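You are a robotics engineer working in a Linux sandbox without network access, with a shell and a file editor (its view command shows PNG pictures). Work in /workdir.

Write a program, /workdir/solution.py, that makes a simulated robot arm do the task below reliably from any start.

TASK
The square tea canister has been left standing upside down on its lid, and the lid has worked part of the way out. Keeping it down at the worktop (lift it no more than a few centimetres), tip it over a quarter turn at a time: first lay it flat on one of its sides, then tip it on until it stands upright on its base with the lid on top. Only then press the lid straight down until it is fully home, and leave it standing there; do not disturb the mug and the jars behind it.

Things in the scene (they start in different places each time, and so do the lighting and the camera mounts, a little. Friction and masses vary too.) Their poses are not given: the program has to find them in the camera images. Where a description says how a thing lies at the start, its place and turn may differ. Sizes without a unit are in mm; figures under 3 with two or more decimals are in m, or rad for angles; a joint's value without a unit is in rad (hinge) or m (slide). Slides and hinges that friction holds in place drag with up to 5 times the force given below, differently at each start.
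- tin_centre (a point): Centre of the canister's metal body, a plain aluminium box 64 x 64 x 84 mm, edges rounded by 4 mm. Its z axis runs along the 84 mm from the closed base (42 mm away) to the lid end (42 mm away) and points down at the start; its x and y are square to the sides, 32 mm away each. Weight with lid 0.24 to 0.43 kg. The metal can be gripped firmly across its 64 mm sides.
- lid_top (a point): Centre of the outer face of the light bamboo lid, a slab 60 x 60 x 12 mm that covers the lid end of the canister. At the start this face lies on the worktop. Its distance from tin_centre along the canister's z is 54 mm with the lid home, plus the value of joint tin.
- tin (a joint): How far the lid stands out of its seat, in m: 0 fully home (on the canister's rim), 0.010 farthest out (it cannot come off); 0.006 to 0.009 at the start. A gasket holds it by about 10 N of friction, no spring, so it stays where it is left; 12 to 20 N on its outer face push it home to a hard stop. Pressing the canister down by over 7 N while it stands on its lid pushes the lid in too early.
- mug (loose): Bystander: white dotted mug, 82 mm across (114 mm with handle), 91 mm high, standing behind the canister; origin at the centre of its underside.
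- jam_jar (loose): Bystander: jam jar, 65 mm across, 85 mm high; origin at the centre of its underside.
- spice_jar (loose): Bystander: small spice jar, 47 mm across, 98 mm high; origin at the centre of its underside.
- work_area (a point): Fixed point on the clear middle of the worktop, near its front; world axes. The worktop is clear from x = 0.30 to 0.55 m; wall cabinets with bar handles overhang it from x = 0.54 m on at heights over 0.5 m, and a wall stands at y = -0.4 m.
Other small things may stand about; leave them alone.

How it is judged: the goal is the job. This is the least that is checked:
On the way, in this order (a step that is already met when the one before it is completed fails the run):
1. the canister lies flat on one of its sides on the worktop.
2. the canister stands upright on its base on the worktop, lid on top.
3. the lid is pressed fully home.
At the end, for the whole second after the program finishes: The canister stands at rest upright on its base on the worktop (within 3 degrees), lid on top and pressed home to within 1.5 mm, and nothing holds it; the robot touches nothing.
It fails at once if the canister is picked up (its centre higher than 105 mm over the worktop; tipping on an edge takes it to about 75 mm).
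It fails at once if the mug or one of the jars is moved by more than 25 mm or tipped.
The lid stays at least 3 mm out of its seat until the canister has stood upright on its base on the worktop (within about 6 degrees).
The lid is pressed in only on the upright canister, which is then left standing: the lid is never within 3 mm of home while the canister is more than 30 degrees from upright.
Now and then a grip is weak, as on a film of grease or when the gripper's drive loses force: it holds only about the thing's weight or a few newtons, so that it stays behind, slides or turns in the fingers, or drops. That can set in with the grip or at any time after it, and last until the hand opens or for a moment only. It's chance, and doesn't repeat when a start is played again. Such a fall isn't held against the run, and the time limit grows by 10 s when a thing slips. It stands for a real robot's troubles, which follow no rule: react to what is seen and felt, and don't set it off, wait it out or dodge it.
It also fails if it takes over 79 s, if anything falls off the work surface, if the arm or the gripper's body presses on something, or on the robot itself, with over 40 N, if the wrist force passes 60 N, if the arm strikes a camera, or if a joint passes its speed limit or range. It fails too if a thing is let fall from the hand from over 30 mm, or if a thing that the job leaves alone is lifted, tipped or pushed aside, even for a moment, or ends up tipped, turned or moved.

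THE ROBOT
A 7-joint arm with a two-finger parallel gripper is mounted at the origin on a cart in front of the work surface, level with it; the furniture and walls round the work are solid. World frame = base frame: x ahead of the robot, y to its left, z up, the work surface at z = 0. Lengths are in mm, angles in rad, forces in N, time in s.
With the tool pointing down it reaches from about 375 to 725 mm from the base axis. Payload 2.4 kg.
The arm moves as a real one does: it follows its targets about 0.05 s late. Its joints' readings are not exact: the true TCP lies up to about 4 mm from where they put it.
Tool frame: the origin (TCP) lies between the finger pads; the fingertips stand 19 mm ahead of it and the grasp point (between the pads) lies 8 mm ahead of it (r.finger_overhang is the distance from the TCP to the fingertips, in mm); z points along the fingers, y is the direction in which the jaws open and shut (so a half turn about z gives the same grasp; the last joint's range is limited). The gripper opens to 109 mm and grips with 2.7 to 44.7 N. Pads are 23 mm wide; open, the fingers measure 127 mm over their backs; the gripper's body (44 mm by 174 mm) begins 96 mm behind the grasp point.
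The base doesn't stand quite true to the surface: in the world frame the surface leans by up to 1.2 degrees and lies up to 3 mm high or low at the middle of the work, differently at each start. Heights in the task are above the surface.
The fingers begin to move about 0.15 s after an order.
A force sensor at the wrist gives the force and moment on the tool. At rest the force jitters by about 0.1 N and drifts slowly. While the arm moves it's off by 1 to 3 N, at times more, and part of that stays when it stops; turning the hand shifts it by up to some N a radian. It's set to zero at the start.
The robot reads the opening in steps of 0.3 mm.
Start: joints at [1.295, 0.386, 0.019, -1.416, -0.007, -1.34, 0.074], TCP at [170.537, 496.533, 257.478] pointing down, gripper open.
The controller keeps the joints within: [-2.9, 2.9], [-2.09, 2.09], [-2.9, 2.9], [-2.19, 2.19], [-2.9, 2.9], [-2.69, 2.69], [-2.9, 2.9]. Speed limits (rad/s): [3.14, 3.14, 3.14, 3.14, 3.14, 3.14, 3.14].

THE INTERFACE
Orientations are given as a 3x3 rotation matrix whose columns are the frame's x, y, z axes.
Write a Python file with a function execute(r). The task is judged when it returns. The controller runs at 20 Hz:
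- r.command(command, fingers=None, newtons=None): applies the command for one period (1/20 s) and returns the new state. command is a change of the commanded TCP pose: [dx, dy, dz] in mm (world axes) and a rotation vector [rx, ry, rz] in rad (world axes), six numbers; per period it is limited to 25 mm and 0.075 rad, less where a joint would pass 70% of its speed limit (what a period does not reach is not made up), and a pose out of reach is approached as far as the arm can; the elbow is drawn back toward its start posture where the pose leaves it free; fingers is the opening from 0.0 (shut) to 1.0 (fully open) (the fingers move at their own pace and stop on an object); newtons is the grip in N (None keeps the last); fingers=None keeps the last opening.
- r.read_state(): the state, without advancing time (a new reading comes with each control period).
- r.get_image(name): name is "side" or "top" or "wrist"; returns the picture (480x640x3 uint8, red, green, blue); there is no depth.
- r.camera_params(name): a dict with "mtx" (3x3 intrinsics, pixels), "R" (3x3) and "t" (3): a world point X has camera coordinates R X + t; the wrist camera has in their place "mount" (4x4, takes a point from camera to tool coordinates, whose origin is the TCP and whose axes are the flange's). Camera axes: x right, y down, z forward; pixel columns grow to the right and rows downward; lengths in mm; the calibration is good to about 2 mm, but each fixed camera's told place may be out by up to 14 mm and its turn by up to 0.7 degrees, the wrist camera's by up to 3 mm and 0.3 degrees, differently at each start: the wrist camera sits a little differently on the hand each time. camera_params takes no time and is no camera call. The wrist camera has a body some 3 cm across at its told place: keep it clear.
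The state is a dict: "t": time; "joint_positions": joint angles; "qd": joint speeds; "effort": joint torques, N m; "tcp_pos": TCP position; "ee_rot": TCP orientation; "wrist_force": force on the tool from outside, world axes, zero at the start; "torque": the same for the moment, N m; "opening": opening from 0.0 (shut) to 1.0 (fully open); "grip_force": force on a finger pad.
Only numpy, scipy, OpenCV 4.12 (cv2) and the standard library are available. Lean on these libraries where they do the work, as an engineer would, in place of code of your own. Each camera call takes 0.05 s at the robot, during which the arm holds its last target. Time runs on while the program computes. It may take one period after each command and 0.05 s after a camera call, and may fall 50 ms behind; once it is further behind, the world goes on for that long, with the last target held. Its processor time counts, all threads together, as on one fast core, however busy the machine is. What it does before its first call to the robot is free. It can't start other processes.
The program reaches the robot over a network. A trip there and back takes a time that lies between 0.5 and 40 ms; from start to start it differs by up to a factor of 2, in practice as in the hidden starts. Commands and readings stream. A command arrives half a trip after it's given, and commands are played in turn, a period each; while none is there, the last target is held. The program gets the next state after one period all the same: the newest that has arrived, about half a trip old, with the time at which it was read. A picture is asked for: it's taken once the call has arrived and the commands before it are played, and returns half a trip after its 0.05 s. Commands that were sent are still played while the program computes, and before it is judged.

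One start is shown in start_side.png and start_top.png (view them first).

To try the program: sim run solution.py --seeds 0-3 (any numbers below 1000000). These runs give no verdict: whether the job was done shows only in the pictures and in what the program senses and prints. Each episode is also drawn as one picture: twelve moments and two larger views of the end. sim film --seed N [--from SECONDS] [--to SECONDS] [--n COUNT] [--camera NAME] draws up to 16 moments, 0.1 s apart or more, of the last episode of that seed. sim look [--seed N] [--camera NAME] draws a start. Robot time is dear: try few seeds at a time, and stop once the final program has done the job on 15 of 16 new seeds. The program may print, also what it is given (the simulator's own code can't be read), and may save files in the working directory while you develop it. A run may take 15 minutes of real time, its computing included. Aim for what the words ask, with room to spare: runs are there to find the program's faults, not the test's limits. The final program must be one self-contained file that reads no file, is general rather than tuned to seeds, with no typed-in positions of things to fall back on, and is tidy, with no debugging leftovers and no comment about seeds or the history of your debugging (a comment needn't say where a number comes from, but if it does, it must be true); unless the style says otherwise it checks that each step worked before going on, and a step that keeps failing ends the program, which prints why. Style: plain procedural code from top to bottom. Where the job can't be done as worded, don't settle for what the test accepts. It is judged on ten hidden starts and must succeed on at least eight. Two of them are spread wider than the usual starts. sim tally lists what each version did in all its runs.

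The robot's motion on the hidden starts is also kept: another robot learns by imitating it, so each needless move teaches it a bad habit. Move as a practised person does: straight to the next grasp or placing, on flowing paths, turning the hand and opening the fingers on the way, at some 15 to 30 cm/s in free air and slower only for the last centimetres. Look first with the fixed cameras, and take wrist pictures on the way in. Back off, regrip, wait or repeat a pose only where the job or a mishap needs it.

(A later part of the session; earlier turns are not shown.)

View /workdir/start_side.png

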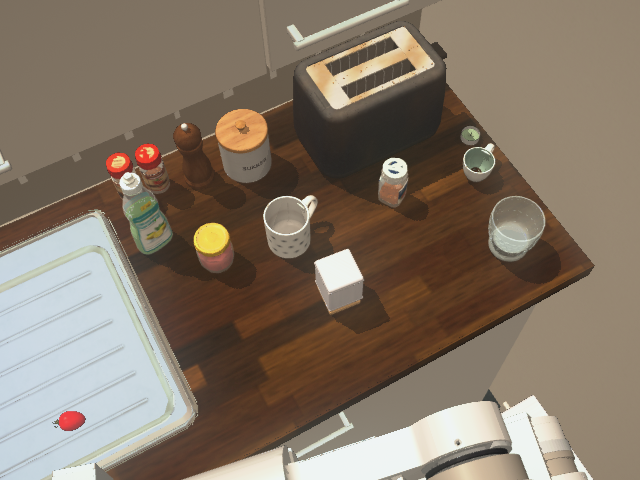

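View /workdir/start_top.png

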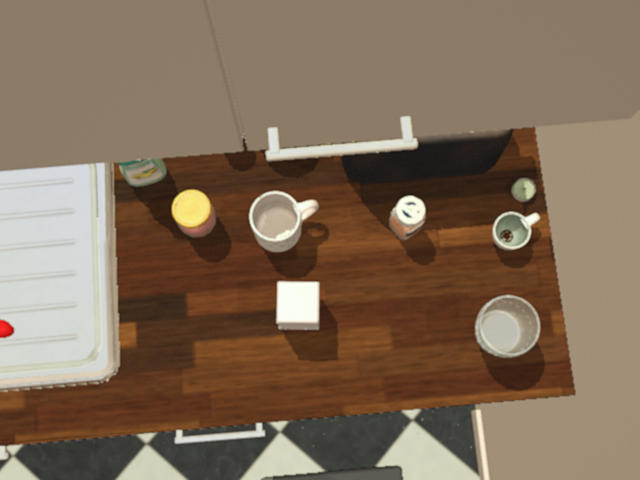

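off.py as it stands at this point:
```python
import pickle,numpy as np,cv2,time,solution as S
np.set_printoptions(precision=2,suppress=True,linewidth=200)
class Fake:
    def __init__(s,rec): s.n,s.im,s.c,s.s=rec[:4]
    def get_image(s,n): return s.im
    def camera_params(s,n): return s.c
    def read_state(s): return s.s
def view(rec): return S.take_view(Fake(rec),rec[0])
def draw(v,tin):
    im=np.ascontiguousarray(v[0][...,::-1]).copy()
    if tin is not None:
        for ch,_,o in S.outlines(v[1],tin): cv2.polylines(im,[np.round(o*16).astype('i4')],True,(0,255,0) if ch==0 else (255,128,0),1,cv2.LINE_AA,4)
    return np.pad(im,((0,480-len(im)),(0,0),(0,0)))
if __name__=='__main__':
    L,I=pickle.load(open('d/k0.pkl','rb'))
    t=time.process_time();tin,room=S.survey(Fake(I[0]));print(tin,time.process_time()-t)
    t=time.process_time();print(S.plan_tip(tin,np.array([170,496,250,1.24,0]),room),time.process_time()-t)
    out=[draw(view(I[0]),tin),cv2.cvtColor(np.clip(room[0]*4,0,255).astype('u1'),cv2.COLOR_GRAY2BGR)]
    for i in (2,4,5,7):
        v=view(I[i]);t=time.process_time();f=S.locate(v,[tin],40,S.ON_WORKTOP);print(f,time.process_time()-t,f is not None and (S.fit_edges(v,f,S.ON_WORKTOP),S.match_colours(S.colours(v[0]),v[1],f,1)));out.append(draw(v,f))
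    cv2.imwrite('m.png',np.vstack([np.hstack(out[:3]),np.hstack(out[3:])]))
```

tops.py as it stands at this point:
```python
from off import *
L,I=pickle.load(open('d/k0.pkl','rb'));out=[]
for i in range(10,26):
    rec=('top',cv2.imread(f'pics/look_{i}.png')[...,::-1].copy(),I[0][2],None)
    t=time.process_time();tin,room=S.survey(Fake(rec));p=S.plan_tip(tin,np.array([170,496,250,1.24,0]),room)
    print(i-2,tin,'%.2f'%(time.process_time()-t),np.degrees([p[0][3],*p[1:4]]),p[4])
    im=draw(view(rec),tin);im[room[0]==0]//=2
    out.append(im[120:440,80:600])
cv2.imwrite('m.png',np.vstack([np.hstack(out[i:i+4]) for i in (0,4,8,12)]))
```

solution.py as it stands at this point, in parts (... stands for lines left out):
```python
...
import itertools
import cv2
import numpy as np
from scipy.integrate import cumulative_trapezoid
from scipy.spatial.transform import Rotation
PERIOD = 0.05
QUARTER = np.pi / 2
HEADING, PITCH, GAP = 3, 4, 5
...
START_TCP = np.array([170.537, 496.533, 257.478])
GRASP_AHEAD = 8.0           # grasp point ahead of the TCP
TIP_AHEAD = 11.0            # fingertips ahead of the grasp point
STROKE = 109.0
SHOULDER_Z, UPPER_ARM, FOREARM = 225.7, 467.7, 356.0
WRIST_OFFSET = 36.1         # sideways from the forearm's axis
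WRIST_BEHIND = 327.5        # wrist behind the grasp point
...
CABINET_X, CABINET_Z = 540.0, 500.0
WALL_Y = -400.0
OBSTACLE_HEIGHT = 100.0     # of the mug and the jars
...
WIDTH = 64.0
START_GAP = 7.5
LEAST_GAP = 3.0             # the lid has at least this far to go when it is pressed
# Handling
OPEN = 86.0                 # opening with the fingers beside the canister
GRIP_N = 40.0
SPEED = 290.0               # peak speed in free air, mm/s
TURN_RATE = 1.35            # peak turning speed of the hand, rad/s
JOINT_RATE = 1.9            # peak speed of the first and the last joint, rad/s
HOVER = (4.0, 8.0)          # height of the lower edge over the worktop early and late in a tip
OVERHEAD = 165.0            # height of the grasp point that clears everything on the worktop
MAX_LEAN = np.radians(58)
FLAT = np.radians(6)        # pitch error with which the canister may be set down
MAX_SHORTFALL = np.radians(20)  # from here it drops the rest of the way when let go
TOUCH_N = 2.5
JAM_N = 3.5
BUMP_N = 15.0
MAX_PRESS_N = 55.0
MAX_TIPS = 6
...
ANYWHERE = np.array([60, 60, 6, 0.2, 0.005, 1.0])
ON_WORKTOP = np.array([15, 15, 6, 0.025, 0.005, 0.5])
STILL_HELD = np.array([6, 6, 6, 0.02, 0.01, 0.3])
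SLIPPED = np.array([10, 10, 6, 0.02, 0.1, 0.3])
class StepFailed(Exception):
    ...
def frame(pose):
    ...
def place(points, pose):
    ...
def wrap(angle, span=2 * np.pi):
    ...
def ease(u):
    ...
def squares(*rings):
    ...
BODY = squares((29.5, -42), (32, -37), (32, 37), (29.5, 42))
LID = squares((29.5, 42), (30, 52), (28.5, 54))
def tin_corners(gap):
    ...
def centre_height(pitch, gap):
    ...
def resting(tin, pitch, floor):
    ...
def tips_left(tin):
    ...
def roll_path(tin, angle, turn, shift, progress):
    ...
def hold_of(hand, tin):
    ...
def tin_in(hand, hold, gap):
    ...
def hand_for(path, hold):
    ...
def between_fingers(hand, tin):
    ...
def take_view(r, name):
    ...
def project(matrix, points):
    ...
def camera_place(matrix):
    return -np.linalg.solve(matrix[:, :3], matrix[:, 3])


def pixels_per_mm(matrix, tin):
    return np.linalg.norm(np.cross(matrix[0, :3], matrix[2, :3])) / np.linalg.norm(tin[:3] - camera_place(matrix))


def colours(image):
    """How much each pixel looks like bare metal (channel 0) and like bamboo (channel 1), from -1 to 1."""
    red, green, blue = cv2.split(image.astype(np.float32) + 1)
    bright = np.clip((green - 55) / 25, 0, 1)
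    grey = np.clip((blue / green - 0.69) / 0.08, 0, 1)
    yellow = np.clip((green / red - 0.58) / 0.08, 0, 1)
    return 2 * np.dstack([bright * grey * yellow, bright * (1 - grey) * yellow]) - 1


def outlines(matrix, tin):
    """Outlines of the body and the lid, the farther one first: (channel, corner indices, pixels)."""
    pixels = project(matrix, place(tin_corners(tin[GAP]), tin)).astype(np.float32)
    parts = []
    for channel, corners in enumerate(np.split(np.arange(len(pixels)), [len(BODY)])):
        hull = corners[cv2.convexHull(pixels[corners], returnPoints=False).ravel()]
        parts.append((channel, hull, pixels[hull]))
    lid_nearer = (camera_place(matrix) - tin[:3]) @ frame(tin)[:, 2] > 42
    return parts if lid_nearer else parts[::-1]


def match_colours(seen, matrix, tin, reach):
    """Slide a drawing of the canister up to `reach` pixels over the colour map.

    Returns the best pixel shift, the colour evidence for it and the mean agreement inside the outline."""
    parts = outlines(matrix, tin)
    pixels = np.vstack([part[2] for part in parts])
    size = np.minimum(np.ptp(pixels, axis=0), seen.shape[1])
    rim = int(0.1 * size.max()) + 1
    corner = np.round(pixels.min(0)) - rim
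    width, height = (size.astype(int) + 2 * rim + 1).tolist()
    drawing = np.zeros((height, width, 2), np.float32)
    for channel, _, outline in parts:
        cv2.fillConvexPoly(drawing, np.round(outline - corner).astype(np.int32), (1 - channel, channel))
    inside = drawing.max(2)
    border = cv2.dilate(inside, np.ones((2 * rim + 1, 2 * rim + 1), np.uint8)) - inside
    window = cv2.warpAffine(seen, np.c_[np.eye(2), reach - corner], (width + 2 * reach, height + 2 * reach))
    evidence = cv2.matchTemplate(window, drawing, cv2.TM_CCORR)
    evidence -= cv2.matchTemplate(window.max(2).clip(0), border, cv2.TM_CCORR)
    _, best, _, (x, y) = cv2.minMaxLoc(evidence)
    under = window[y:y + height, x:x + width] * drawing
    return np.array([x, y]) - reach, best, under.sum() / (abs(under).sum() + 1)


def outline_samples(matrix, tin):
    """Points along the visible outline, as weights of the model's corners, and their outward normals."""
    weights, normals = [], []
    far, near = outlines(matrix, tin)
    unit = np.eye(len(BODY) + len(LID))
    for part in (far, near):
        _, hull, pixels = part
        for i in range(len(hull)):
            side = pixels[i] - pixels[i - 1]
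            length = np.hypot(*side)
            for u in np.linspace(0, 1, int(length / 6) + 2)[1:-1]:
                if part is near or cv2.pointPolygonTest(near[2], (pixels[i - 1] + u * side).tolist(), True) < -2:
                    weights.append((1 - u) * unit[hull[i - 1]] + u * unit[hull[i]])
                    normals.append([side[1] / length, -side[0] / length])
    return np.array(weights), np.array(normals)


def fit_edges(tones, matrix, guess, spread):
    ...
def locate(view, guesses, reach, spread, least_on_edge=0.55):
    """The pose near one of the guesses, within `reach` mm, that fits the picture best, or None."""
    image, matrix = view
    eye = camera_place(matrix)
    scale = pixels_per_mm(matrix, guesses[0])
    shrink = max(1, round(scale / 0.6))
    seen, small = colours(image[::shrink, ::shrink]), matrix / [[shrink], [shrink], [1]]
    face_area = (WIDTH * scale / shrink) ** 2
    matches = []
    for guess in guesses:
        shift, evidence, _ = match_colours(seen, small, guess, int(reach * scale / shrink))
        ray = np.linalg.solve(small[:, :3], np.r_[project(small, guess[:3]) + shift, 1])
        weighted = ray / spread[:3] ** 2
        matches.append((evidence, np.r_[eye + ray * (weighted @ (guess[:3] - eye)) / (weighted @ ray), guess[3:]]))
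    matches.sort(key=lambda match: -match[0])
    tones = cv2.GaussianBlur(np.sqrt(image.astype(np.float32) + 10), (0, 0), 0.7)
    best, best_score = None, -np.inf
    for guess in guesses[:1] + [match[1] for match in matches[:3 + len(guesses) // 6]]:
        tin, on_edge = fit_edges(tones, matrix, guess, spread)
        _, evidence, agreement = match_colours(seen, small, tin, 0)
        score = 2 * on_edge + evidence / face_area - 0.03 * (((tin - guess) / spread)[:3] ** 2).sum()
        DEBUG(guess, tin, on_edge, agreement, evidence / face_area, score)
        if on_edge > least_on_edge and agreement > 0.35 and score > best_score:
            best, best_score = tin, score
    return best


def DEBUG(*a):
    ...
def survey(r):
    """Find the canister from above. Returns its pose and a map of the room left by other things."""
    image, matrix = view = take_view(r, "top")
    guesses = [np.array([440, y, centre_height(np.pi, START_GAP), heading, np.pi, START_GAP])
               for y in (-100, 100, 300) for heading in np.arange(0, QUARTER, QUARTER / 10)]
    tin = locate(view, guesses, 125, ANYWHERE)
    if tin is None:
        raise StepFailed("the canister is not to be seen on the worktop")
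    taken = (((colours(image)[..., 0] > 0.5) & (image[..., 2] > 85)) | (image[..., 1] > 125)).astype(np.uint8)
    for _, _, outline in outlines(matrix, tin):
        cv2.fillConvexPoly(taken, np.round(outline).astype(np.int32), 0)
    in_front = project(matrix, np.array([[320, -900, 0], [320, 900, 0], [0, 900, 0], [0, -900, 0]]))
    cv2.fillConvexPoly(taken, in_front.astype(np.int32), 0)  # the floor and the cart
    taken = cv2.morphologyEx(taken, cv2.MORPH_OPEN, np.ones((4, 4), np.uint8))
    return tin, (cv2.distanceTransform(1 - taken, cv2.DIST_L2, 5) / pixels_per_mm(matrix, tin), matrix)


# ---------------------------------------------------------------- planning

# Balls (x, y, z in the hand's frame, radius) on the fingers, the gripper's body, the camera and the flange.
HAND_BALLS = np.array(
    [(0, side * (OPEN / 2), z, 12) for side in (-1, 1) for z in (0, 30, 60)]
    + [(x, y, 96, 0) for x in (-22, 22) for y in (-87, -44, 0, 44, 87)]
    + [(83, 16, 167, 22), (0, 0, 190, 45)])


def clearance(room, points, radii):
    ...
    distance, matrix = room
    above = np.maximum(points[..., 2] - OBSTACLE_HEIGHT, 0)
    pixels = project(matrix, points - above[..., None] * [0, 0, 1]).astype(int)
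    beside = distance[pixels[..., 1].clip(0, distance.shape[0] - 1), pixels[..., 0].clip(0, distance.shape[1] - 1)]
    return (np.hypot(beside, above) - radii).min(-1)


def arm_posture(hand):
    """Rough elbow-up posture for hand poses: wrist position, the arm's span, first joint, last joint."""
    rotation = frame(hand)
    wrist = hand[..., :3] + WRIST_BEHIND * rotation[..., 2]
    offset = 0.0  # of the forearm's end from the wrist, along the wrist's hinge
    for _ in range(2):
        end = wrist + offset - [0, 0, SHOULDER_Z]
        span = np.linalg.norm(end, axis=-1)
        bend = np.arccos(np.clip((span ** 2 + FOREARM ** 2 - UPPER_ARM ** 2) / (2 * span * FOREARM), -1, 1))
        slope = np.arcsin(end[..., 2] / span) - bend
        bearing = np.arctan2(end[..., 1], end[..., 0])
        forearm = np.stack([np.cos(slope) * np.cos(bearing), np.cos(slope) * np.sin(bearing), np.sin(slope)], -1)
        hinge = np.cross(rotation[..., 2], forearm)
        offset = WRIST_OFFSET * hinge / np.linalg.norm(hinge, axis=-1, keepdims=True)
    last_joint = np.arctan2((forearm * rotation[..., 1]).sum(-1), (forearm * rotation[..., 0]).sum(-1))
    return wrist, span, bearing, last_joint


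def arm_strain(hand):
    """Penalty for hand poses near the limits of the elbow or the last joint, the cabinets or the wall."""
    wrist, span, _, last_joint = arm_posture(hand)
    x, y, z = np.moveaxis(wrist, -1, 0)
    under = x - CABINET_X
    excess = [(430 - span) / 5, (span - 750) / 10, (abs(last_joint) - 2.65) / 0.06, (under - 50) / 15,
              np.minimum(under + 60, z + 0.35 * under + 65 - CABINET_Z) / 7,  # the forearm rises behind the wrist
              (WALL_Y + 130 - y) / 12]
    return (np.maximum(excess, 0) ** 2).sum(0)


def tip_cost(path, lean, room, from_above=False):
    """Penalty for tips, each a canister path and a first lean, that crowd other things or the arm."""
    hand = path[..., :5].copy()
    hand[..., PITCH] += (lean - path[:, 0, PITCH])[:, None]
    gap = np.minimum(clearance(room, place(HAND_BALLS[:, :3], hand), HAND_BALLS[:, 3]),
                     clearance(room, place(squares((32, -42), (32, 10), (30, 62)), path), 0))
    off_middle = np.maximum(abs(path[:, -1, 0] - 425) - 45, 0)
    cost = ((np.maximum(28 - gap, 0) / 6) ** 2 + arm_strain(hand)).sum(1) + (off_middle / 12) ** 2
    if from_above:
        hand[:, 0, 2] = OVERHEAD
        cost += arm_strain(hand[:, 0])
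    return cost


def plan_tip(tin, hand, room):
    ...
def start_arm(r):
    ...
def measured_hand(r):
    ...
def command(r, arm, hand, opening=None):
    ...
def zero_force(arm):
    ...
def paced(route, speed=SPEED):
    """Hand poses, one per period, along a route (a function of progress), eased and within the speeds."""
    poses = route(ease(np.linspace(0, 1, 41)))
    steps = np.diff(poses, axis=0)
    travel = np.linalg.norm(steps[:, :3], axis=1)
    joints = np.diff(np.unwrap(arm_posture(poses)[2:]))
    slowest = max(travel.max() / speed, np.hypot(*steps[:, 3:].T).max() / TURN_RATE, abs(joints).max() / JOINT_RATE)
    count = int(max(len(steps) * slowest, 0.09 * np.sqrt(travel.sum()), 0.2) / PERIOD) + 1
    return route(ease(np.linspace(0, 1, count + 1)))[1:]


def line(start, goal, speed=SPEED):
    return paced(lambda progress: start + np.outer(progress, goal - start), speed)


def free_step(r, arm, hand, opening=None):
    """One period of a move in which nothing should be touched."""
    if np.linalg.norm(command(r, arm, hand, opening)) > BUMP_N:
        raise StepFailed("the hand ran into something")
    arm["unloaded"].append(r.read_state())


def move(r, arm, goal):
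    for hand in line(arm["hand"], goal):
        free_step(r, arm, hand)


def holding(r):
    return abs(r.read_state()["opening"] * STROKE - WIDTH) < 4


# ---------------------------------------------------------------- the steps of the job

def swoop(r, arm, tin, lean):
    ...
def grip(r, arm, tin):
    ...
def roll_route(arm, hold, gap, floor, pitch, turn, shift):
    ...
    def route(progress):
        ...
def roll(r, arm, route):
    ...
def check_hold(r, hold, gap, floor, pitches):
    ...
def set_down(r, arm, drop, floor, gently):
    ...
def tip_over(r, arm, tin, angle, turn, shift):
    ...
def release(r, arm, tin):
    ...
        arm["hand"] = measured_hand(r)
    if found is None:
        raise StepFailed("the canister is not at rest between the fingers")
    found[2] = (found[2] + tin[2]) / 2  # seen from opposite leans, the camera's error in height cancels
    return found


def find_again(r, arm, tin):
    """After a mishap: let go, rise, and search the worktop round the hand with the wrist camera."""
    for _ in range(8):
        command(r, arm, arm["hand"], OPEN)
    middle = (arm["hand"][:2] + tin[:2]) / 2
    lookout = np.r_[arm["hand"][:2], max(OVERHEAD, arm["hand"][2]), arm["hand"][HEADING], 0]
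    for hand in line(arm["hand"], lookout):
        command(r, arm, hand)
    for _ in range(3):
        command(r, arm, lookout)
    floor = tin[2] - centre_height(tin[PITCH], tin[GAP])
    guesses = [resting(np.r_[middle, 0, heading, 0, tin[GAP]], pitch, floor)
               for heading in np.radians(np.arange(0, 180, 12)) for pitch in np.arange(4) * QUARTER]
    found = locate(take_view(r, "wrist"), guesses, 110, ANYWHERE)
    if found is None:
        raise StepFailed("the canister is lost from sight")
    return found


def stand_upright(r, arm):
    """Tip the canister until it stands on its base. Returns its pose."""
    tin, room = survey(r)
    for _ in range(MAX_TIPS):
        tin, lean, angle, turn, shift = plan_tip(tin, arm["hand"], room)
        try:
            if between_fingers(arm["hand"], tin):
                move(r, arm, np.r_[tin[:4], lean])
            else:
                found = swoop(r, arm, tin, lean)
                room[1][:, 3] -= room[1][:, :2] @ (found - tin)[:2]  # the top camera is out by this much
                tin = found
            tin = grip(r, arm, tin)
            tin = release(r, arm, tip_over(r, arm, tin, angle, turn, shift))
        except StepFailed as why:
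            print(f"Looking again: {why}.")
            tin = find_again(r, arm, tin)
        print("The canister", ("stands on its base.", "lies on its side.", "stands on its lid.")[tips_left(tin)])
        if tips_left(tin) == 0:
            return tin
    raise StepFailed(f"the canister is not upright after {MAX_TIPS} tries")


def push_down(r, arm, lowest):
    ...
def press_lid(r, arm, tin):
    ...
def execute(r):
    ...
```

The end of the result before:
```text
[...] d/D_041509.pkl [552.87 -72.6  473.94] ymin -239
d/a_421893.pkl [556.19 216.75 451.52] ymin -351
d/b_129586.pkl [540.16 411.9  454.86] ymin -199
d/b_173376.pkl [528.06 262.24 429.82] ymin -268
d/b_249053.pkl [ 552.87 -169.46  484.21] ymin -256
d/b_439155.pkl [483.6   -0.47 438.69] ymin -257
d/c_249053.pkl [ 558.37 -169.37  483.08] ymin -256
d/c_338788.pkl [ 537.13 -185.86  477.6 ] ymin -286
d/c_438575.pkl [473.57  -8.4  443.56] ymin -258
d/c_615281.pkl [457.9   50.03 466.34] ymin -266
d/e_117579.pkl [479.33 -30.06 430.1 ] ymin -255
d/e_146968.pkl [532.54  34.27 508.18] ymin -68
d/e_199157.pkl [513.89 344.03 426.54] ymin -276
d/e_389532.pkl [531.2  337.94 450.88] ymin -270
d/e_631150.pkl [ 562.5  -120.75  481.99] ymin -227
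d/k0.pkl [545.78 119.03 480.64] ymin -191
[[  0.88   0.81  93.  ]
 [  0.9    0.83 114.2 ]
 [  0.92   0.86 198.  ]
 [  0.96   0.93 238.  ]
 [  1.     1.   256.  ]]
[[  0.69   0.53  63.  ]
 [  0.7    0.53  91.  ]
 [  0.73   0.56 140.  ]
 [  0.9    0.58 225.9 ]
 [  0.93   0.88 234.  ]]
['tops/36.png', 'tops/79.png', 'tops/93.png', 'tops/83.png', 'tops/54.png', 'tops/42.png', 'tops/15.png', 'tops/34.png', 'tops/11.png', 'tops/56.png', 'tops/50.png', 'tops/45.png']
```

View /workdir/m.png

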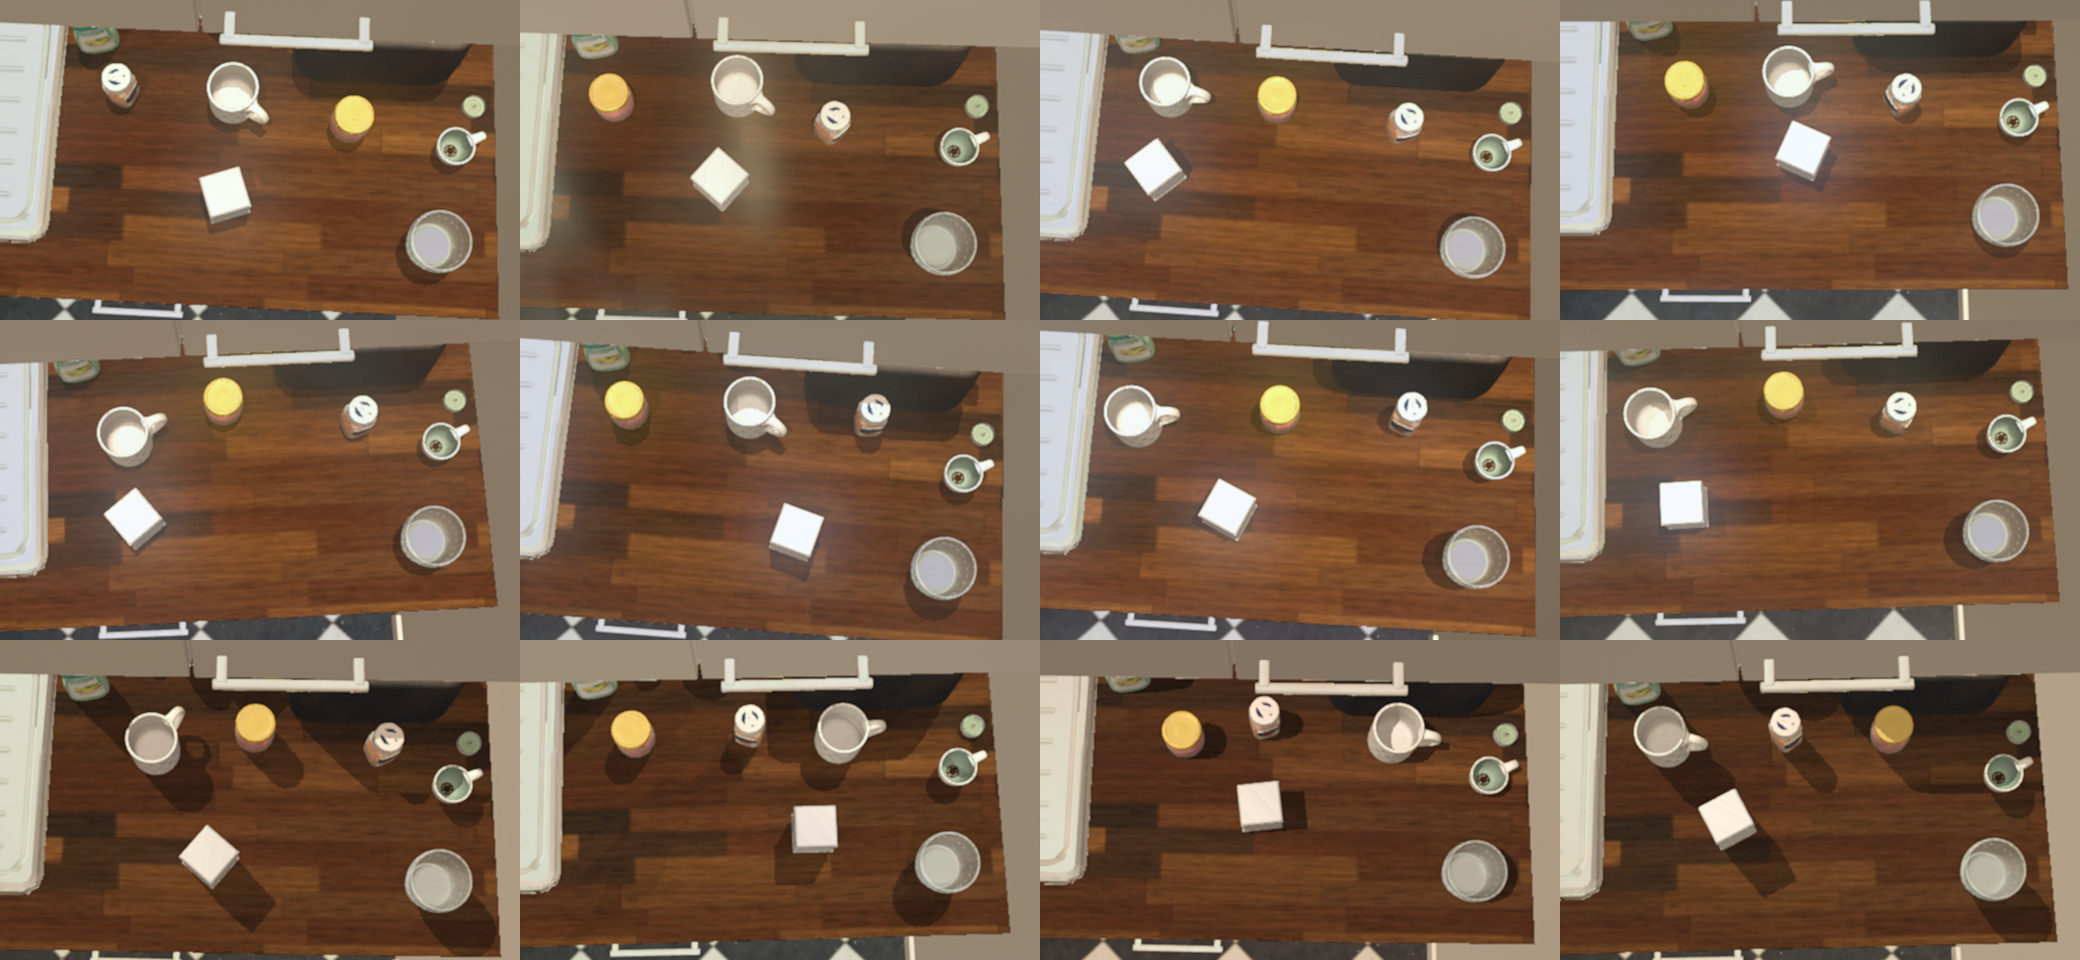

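```bash
cd /workdir; python3 - <<'E'
s=open('/workdir/solution.py').read()
def rep(a,b):
    global s
    assert s.count(a)==1,a
    s=s.replace(a,b)
a=s.index('def colours');b=s.index('def outlines')
s=s[:a]+'''def cues(image):
    """How much each pixel looks like bare metal (channel 0) and like bamboo (channel 1), from -1 to 1.

    Channel 2, summed over a region, gives the length of its border along which it is paler inside."""
    red, green, blue = cv2.split(image.astype(np.float32) + 1)
    bright = np.clip((green - 55) / 25, 0, 1)
    grey = np.clip((blue / green - 0.69) / 0.08, 0, 1)
    metal = bright * grey * np.clip((green / red - 0.78) / 0.07, 0, 1)
    bamboo = bright * (1 - grey) * np.clip((green / red - 0.6) / 0.07, 0, 1)
    down, right = np.gradient(cv2.GaussianBlur(np.sqrt(blue), (0, 0), 1.3))
    steep = np.hypot(down, right) + 0.4
    bulge = -np.gradient(down / steep, axis=0) - np.gradient(right / steep, axis=1)
    return np.dstack([2 * metal - 1, 2 * bamboo - 1, bulge])


'''+s[b:]
a=s.index('def match_colours');b=s.index('def outline_samples')
s=s[:a]+'''def match_drawing(seen, matrix, tin, reach):
    """Slide a drawing of the canister up to `reach` pixels over the map of cues.

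    Returns the best pixel shift, the evidence for it and how well the colours agree inside the outline."""
    parts = outlines(matrix, tin)
    pixels = np.vstack([part[2] for part in parts])
    size = np.minimum(np.ptp(pixels, axis=0), seen.shape[1])
    corner = np.round(pixels.min(0))
    width, height = (size.astype(int) + 2).tolist()
    drawing = np.zeros((height, width, 3), np.float32)
    for channel, _, outline in parts:
        cv2.fillConvexPoly(drawing, np.round(outline - corner).astype(np.int32), (1 - channel, channel, 0.5 * width))
    window = cv2.warpAffine(seen, np.c_[np.eye(2), reach - corner], (width + 2 * reach, height + 2 * reach))
    _, evidence, _, (x, y) = cv2.minMaxLoc(cv2.matchTemplate(window, drawing, cv2.TM_CCORR))
    colour = (window[y:y + height, x:x + width] * drawing)[..., :2]
    return np.array([x, y]) - reach, evidence, colour.sum() / (abs(colour).sum() + 1)


'''+s[b:]
s=s.replace('match_colours(','match_drawing(').replace('colours(image[::','cues(image[::')
rep("score = 2 * on_edge + evidence / face_area","score = 3 * on_edge + evidence / face_area")
a=s.index('    taken = ((colours');b=s.index('    for _, _, outline in outlines(matrix, tin):\n        cv2.fillConvexPoly(taken')
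s=s[:a]+'''    paler = cv2.morphologyEx(image, cv2.MORPH_TOPHAT, np.ones((71, 71), np.uint8))
    taken = ((paler[..., 2] > 65) | (paler[..., 1] > 80) | (image[..., 1] > 150)).astype(np.uint8)
'''+s[b:]
a=s.index('def arm_posture');b=s.index('def tip_cost')
s=s[:a]+'''def arm_posture(hand):
    """Rough elbow-up posture for hand poses: the wrist's place, the directions of its hinge and of
    the forearm, and the arm's span."""
    back = frame(hand)[..., 2]
    wrist = hand[..., :3] + WRIST_BEHIND * back
    hinge = np.zeros(3)
    for _ in range(2):
        end = wrist + WRIST_OFFSET * hinge - [0, 0, SHOULDER_Z]
        span = np.linalg.norm(end, axis=-1)
        bend = np.arccos(np.clip((span ** 2 + FOREARM ** 2 - UPPER_ARM ** 2) / (2 * span * FOREARM), -1, 1))
        slope = np.arcsin(end[..., 2] / span) - bend
        bearing = np.arctan2(end[..., 1], end[..., 0])
        forearm = np.stack([np.cos(slope) * np.cos(bearing), np.cos(slope) * np.sin(bearing), np.sin(slope)], -1)
        hinge = np.cross(back, forearm)
        hinge /= np.linalg.norm(hinge, axis=-1, keepdims=True)
    return wrist, hinge, forearm, span


def last_joint(hand, forearm):
    in_hand = (forearm[..., None] * frame(hand)).sum(-2)
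    return np.arctan2(in_hand[..., 1], in_hand[..., 0])


def arm_strain(hand):
    """Penalty for hand poses near the limits of the elbow or the last joint, the wall or the cabinets."""
    wrist, hinge, forearm, span = arm_posture(hand)
    excess = [(430 - span) / 5, (span - 750) / 10, (abs(last_joint(hand, forearm)) - 2.65) / 0.06,
              (wrist[..., 0] - CABINET_X - 60) / 15, (WALL_Y + 130 - wrist[..., 1]) / 12]
    for aside, behind, radius in WRIST_BALLS:
        ball = wrist + aside * hinge - behind * forearm
        free = np.hypot(np.maximum(CABINET_X - ball[..., 0], 0), np.maximum(CABINET_Z - ball[..., 2], 0))
        excess.append((radius + 22 - free) / 4)
    return (np.maximum(excess, 0) ** 2).sum(0)


'''+s[b:]
rep('''    + [(83, 16, 167, 22), (0, 0, 190, 45)])
''','''    + [(83, 16, 167, 22), (0, 0, 190, 45)])
# Balls (along the wrist's hinge, back along the forearm, radius) on the wrist's motor and the forearm.
WRIST_BALLS = [(96, 0, 35), (-20, 0, 35), (WRIST_OFFSET, 90, 42)]
''')
rep("    joints = np.diff(np.unwrap(arm_posture(poses)[2:]))\n","""    forearm = arm_posture(poses)[2]
    joints = np.diff(np.unwrap([np.arctan2(forearm[:, 1], forearm[:, 0]), last_joint(poses, forearm)]))
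""")
rep("OVERHEAD = 165.0","OVERHEAD = 150.0")
a=s.index('def swoop');b=s.index('def grip(')
s=s[:a]+'''def across(start, over):
    """Poses to above the canister. The hand sinks and leans early, to take the wrist under the cabinets."""
    def route(progress):
        share = np.tile(progress[:, None], 5)
        share[:, [2, PITCH]] = ease(0.35 + 0.85 * progress[:, None]) - ease(0.35)
        return start + share / share[-1] * (over - start)

    return paced(route)


def swoop(r, arm, tin, lean):
    """Go over the canister and down beside it in one move, correcting by a wrist picture on the way."""
    if arm["hand"][2] < OVERHEAD - 10:
        move(r, arm, lookout(arm["hand"]))
    over = np.r_[tin[:2], OVERHEAD, tin[HEADING], lean]
    approach = across(arm["hand"], over)
    for hand in approach[:-6]:
        free_step(r, arm, hand, OPEN)
    found = locate(take_view(r, "wrist"), [tin], 40, ANYWHERE)
    if found is None:
        raise StepFailed("the wrist camera does not see the canister where it should be")
    rest = np.vstack([[over] * 2, line(over, np.r_[tin[:2], found[2], over[3:]], speed=150)])
    rest[:len(approach[-6:])] += approach[-6:] - over
    correction = np.r_[found[:2] - tin[:2], 0, found[HEADING] - tin[HEADING], 0]
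    for hand in rest + np.outer(ease(np.arange(1, len(rest) + 1) / 9), correction):
        free_step(r, arm, hand, OPEN)
    return found


def lookout(hand):
    """A pose above the hand's place, pointing down, with the wrist in front of the cabinets."""
    return np.r_[min(hand[0], CABINET_X - 75), hand[1], OVERHEAD, hand[HEADING], 0]


'''+s[b:]
open('/workdir/solution.py','w').write(s)
E
grep -n "def find_again" -A22 solution.py
```

```text
620:def find_again(r, arm, tin):
621-    """After a mishap: let go, rise, and search the worktop round the hand with the wrist camera."""
622-    for _ in range(8):
623-        command(r, arm, arm["hand"], OPEN)
624-    middle = (arm["hand"][:2] + tin[:2]) / 2
625-    lookout = np.r_[arm["hand"][:2], max(OVERHEAD, arm["hand"][2]), arm["hand"][HEADING], 0]
626-    for hand in line(arm["hand"], lookout):
627-        command(r, arm, hand)
628-    for _ in range(3):
629-        command(r, arm, lookout)
630-    floor = tin[2] - centre_height(tin[PITCH], tin[GAP])
631-    guesses = [resting(np.r_[middle, 0, heading, 0, tin[GAP]], pitch, floor)
632-               for heading in np.radians(np.arange(0, 180, 12)) for pitch in np.arange(4) * QUARTER]
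633-    found = locate(take_view(r, "wrist"), guesses, 110, ANYWHERE)
634-    if found is None:
635-        raise StepFailed("the canister is lost from sight")
636-    return found
637-
638-
639-def stand_upright(r, arm):
640-    """Tip the canister until it stands on its base. Returns its pose."""
641-    tin, room = survey(r)
642-    for _ in range(MAX_TIPS):
Traceback (most recent call last):
  File "<stdin>", line 45, in <module>
ValueError: substring not found
```

```bash
cd /workdir; python3 - <<'E'
s=open('/workdir/solution.py').read()
def rep(a,b):
    global s
    assert s.count(a)==1,a
    s=s.replace(a,b)
def between(a,b,new):
    global s
    i=s.index(a);j=s.index(b,i);s=s[:i]+new+s[j:]
between('def colours','def outlines','''def cues(image):
    """How much each pixel looks like bare metal (channel 0) and like bamboo (channel 1), from -1 to 1.

    Channel 2, summed over a region, gives the length of its border along which it is paler inside."""
    red, green, blue = cv2.split(image.astype(np.float32) + 1)
    bright = np.clip((green - 55) / 25, 0, 1)
    grey = np.clip((blue / green - 0.69) / 0.08, 0, 1)
    metal = bright * grey * np.clip((green / red - 0.78) / 0.07, 0, 1)
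    bamboo = bright * (1 - grey) * np.clip((green / red - 0.6) / 0.07, 0, 1)
    down, right = np.gradient(cv2.GaussianBlur(np.sqrt(blue), (0, 0), 1.3))
    steep = np.hypot(down, right) + 0.4
    bulge = -np.gradient(down / steep, axis=0) - np.gradient(right / steep, axis=1)
    return np.dstack([2 * metal - 1, 2 * bamboo - 1, bulge])


''')
between('def match_colours','def outline_samples','''def match_drawing(seen, matrix, tin, reach):
    """Slide a drawing of the canister up to `reach` pixels over the map of cues.

    Returns the best pixel shift, the evidence for it and how well the colours agree inside the outline."""
    parts = outlines(matrix, tin)
    pixels = np.vstack([part[2] for part in parts])
    size = np.minimum(np.ptp(pixels, axis=0), seen.shape[1])
    corner = np.round(pixels.min(0))
    width, height = (size.astype(int) + 2).tolist()
    drawing = np.zeros((height, width, 3), np.float32)
    for channel, _, outline in parts:
        cv2.fillConvexPoly(drawing, np.round(outline - corner).astype(np.int32), (1 - channel, channel, 0.5 * width))
    window = cv2.warpAffine(seen, np.c_[np.eye(2), reach - corner], (width + 2 * reach, height + 2 * reach))
    _, evidence, _, (x, y) = cv2.minMaxLoc(cv2.matchTemplate(window, drawing, cv2.TM_CCORR))
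    colour = (window[y:y + height, x:x + width] * drawing)[..., :2]
    return np.array([x, y]) - reach, evidence, colour.sum() / (abs(colour).sum() + 1)


''')
s=s.replace('match_colours(','match_drawing(').replace('colours(image[::','cues(image[::')
rep("score = 2 * on_edge + evidence / face_area","score = 3 * on_edge + evidence / face_area")
between('    taken = ((','    for _, _, outline in outlines(matrix, tin):','''    paler = cv2.morphologyEx(image, cv2.MORPH_TOPHAT, np.ones((71, 71), np.uint8))
    taken = ((paler[..., 2] > 65) | (paler[..., 1] > 80) | (image[..., 1] > 150)).astype(np.uint8)
''')
between('def arm_posture','def tip_cost','''def arm_posture(hand):
    """Rough elbow-up posture for hand poses: the wrist's place, the directions of its hinge and of
    the forearm, and the arm's span."""
    back = frame(hand)[..., 2]
    wrist = hand[..., :3] + WRIST_BEHIND * back
    hinge = np.zeros(3)
    for _ in range(2):
        end = wrist + WRIST_OFFSET * hinge - [0, 0, SHOULDER_Z]
        span = np.linalg.norm(end, axis=-1)
        bend = np.arccos(np.clip((span ** 2 + FOREARM ** 2 - UPPER_ARM ** 2) / (2 * span * FOREARM), -1, 1))
        slope = np.arcsin(end[..., 2] / span) - bend
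        bearing = np.arctan2(end[..., 1], end[..., 0])
        forearm = np.stack([np.cos(slope) * np.cos(bearing), np.cos(slope) * np.sin(bearing), np.sin(slope)], -1)
        hinge = np.cross(back, forearm)
        hinge /= np.linalg.norm(hinge, axis=-1, keepdims=True)
    return wrist, hinge, forearm, span


def last_joint(hand, forearm):
    in_hand = (forearm[..., None] * frame(hand)).sum(-2)
    return np.arctan2(in_hand[..., 1], in_hand[..., 0])


def arm_strain(hand):
    """Penalty for hand poses near the limits of the elbow or the last joint, the wall or the cabinets."""
    wrist, hinge, forearm, span = arm_posture(hand)
    excess = [(430 - span) / 5, (span - 750) / 10, (abs(last_joint(hand, forearm)) - 2.65) / 0.06,
              (wrist[..., 0] - CABINET_X - 60) / 15, (WALL_Y + 130 - wrist[..., 1]) / 12]
    for aside, behind, radius in WRIST_BALLS:
        ball = wrist + aside * hinge - behind * forearm
        free = np.hypot(np.maximum(CABINET_X - ball[..., 0], 0), np.maximum(CABINET_Z - ball[..., 2], 0))
        excess.append((radius + 22 - free) / 4)
    return (np.maximum(excess, 0) ** 2).sum(0)


''')
rep('''    + [(83, 16, 167, 22), (0, 0, 190, 45)])
''','''    + [(83, 16, 167, 22), (0, 0, 190, 45)])
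# Balls (along the wrist's hinge, back along the forearm, radius) on the wrist's motor and the forearm.
WRIST_BALLS = [(96, 0, 35), (-20, 0, 35), (WRIST_OFFSET, 90, 42)]
''')
rep("    joints = np.diff(np.unwrap(arm_posture(poses)[2:]))\n","""    forearm = arm_posture(poses)[2]
    joints = np.diff(np.unwrap([np.arctan2(forearm[:, 1], forearm[:, 0]), last_joint(poses, forearm)]))
""")
rep("OVERHEAD = 165.0","OVERHEAD = 150.0")
rep('def free_step(','''def across(start, over):
    """Poses to above the canister. The hand sinks and leans early, to take the wrist under the cabinets."""
    def route(progress):
        share = np.tile(progress[:, None], 5)
        share[:, [2, PITCH]] = ease(0.35 + 0.85 * progress[:, None]) - ease(0.35)
        return start + share / share[-1] * (over - start)

    return paced(route)


def up_and_back(start):
    """Poses that rise clear of the canister and end pointing down, the wrist in front of the cabinets."""
    lookout = np.r_[min(start[0], CABINET_X - 75), start[1], OVERHEAD, start[HEADING], 0]

    def route(progress):
        share = np.tile(ease(2 * progress[:, None] - 1), 5)
        share[:, 2] = ease(progress / 0.65)
        if start[0] == lookout[0]:
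            share[:] = progress[:, None]
        return start + share * (lookout - start)

    return paced(route)


def free_step(''')
between('def swoop','def grip(','''def swoop(r, arm, tin, lean):
    """Go over the canister and down beside it in one move, correcting by a wrist picture on the way."""
    if arm["hand"][2] < OVERHEAD - 10:
        follow(r, arm, up_and_back(arm["hand"]))
    over = np.r_[tin[:2], OVERHEAD, tin[HEADING], lean]
    approach = across(arm["hand"], over)
    follow(r, arm, approach[:-6])
    found = locate(take_view(r, "wrist"), [tin], 40, ANYWHERE)
    if found is None:
        raise StepFailed("the wrist camera does not see the canister where it should be")
    rest = np.vstack([[over] * 2, line(over, np.r_[tin[:2], found[2], over[3:]], speed=150)])
    rest[:len(approach[-6:])] += approach[-6:] - over
    correction = np.r_[found[:2] - tin[:2], 0, found[HEADING] - tin[HEADING], 0]
    follow(r, arm, rest + np.outer(ease(np.arange(1, len(rest) + 1) / 9), correction))
    return found


''')
between('def move(','def holding','''def follow(r, arm, poses):
    for hand in poses:
        free_step(r, arm, hand, OPEN)


''')
rep('move(r, arm, np.r_[tin[:4], lean])','follow(r, arm, line(arm["hand"], np.r_[tin[:4], lean]))')
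between('    lookout = np.r_[arm["hand"][:2], max(','    floor = tin[2] - centre_height(tin[PITCH], tin[GAP])\n    guesses','''    for hand in up_and_back(arm["hand"]):
        command(r, arm, hand)
''')
open('/workdir/solution.py','w').write(s)
E
wc -l solution.py; grep -c "^def " solution.py; grep "^def " solution.py | sort | uniq -d
cat > tops.py <<'E'
from off import *
import glob
L,I=pickle.load(open('d/k0.pkl','rb'));out=[]
for f in sorted(glob.glob('tops/*.png')):
    rec=('top',cv2.imread(f)[...,::-1].copy(),I[0][2],None);log=[];S.DEBUG=lambda *a:log.append(a)
    tin,room=S.survey(Fake(rec));b=max(log,key=lambda a:a[-1]);o=[a for a in log if np.linalg.norm(a[1][:2]-tin[:2])>30]
    if b[2]<.9 or b[3]<.8 or b[-1]-max(a[-1] for a in o)<1.5: print(f,tin,np.round(b[2:],2),np.round(max(o,key=lambda a:a[-1])[2:],2))
    im=draw(view(rec),tin);im[room[0]==0]=(255,0,255)
    out.append(cv2.resize(im[120:420,90:590],None,fx=.5,fy=.5,interpolation=cv2.INTER_AREA))
out+=[out[0]*0]*(-len(out)%8)
cv2.imwrite('m.png',np.vstack([np.hstack(out[i:i+8]) for i in range(0,len(out),8)]))
E
export OMP_NUM_THREADS=1; python3 stress.py; python3 tops.py
```

View /workdir/m.png

```text
735 solution.py
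56
local 249/5 0 [-1.78  2.84 -7.44  0.    0.    0.05]
local 249/5 1 [-1.71  2.87 -7.25 -0.01  0.    0.04]
local 249/5 2 [-1.73  2.82 -7.35 -0.    0.    0.06]
local 249/5 3 [-1.26  1.56 -5.16 -0.01 -0.    0.05]
hand 249/5 [15.25  0.    0.43 -0.52] [16.   -4.97 35.85 -1.57] False
hand 249/6 [-0.    0.    9.76  0.27] [-0.    0.    9.76  0.27] [array([0.78, 0.88, 3.28, 5.61]), array([0.81, 0.89, 3.39, 5.8 ])]
hand 249/6 [14.94  0.   -1.11  1.37] [0.12 2.63 7.91 0.18] False
hand 173/2 [ 2.6   0.   -3.9   0.23] [ 2.6   0.   -3.9   0.23] [array([0.73, 0.92, 3.55, 5.73]), array([0.74, 0.92, 3.55, 5.74])]
hand 173/2 [4.57 0.   7.76 0.88] [10.62 -3.77 51.62  0.23] False
hand 173/2 [ 0.8   0.   -1.49  0.43] [10.66 -3.73 50.6   0.24] False
hand 173/8 [ -1.42   0.   -11.1    1.13] [-6.85 -1.45 49.41  0.62] False
hand 129/2 [3.67 0.   0.19 0.28] [3.67 0.   0.19 0.28] [array([0.7 , 0.89, 4.29, 6.4 ]), array([0.71, 0.89, 4.29, 6.41])]
hand 129/5 [ 3.18  0.   -2.54  0.32] [ 3.18  0.   -2.54  0.32] [array([0.69, 0.9 , 4.49, 6.55]), array([0.73, 0.9 , 4.49, 6.65])]
4 164 9 150 0.1374777979066666 [0.25 0.07 0.16 0.01] [[0.68 0.75 0.79 0.79 0.82 0.82 0.83 0.84]
 [0.52 0.59 0.62 0.64 0.81 0.83 0.86 0.87]]
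[531.45 -58.2   62.01   1.4    3.14   7.5 ] [ 0.2   2.63  0.9   0.01 -0.    0.  ]
[416.41  65.82  61.81   0.87   3.14   7.5 ] [ 17.96 -10.37  -2.63  -0.01  -0.     0.01]
[384.76 238.49  61.77   0.39   3.14   7.5 ] [ 3.03 -6.06  3.47  0.01 -0.    0.31]
[531.75 231.11  62.42   1.46   3.14   7.5 ] [  2.56 -14.55   0.64  -0.01  -0.    -0.03]
tops/80.png [ 399.53 -135.07   61.65    1.24    3.14    7.5 ] [0.89 0.99 3.73 6.41] [0.5  0.91 2.69 4.19]
```

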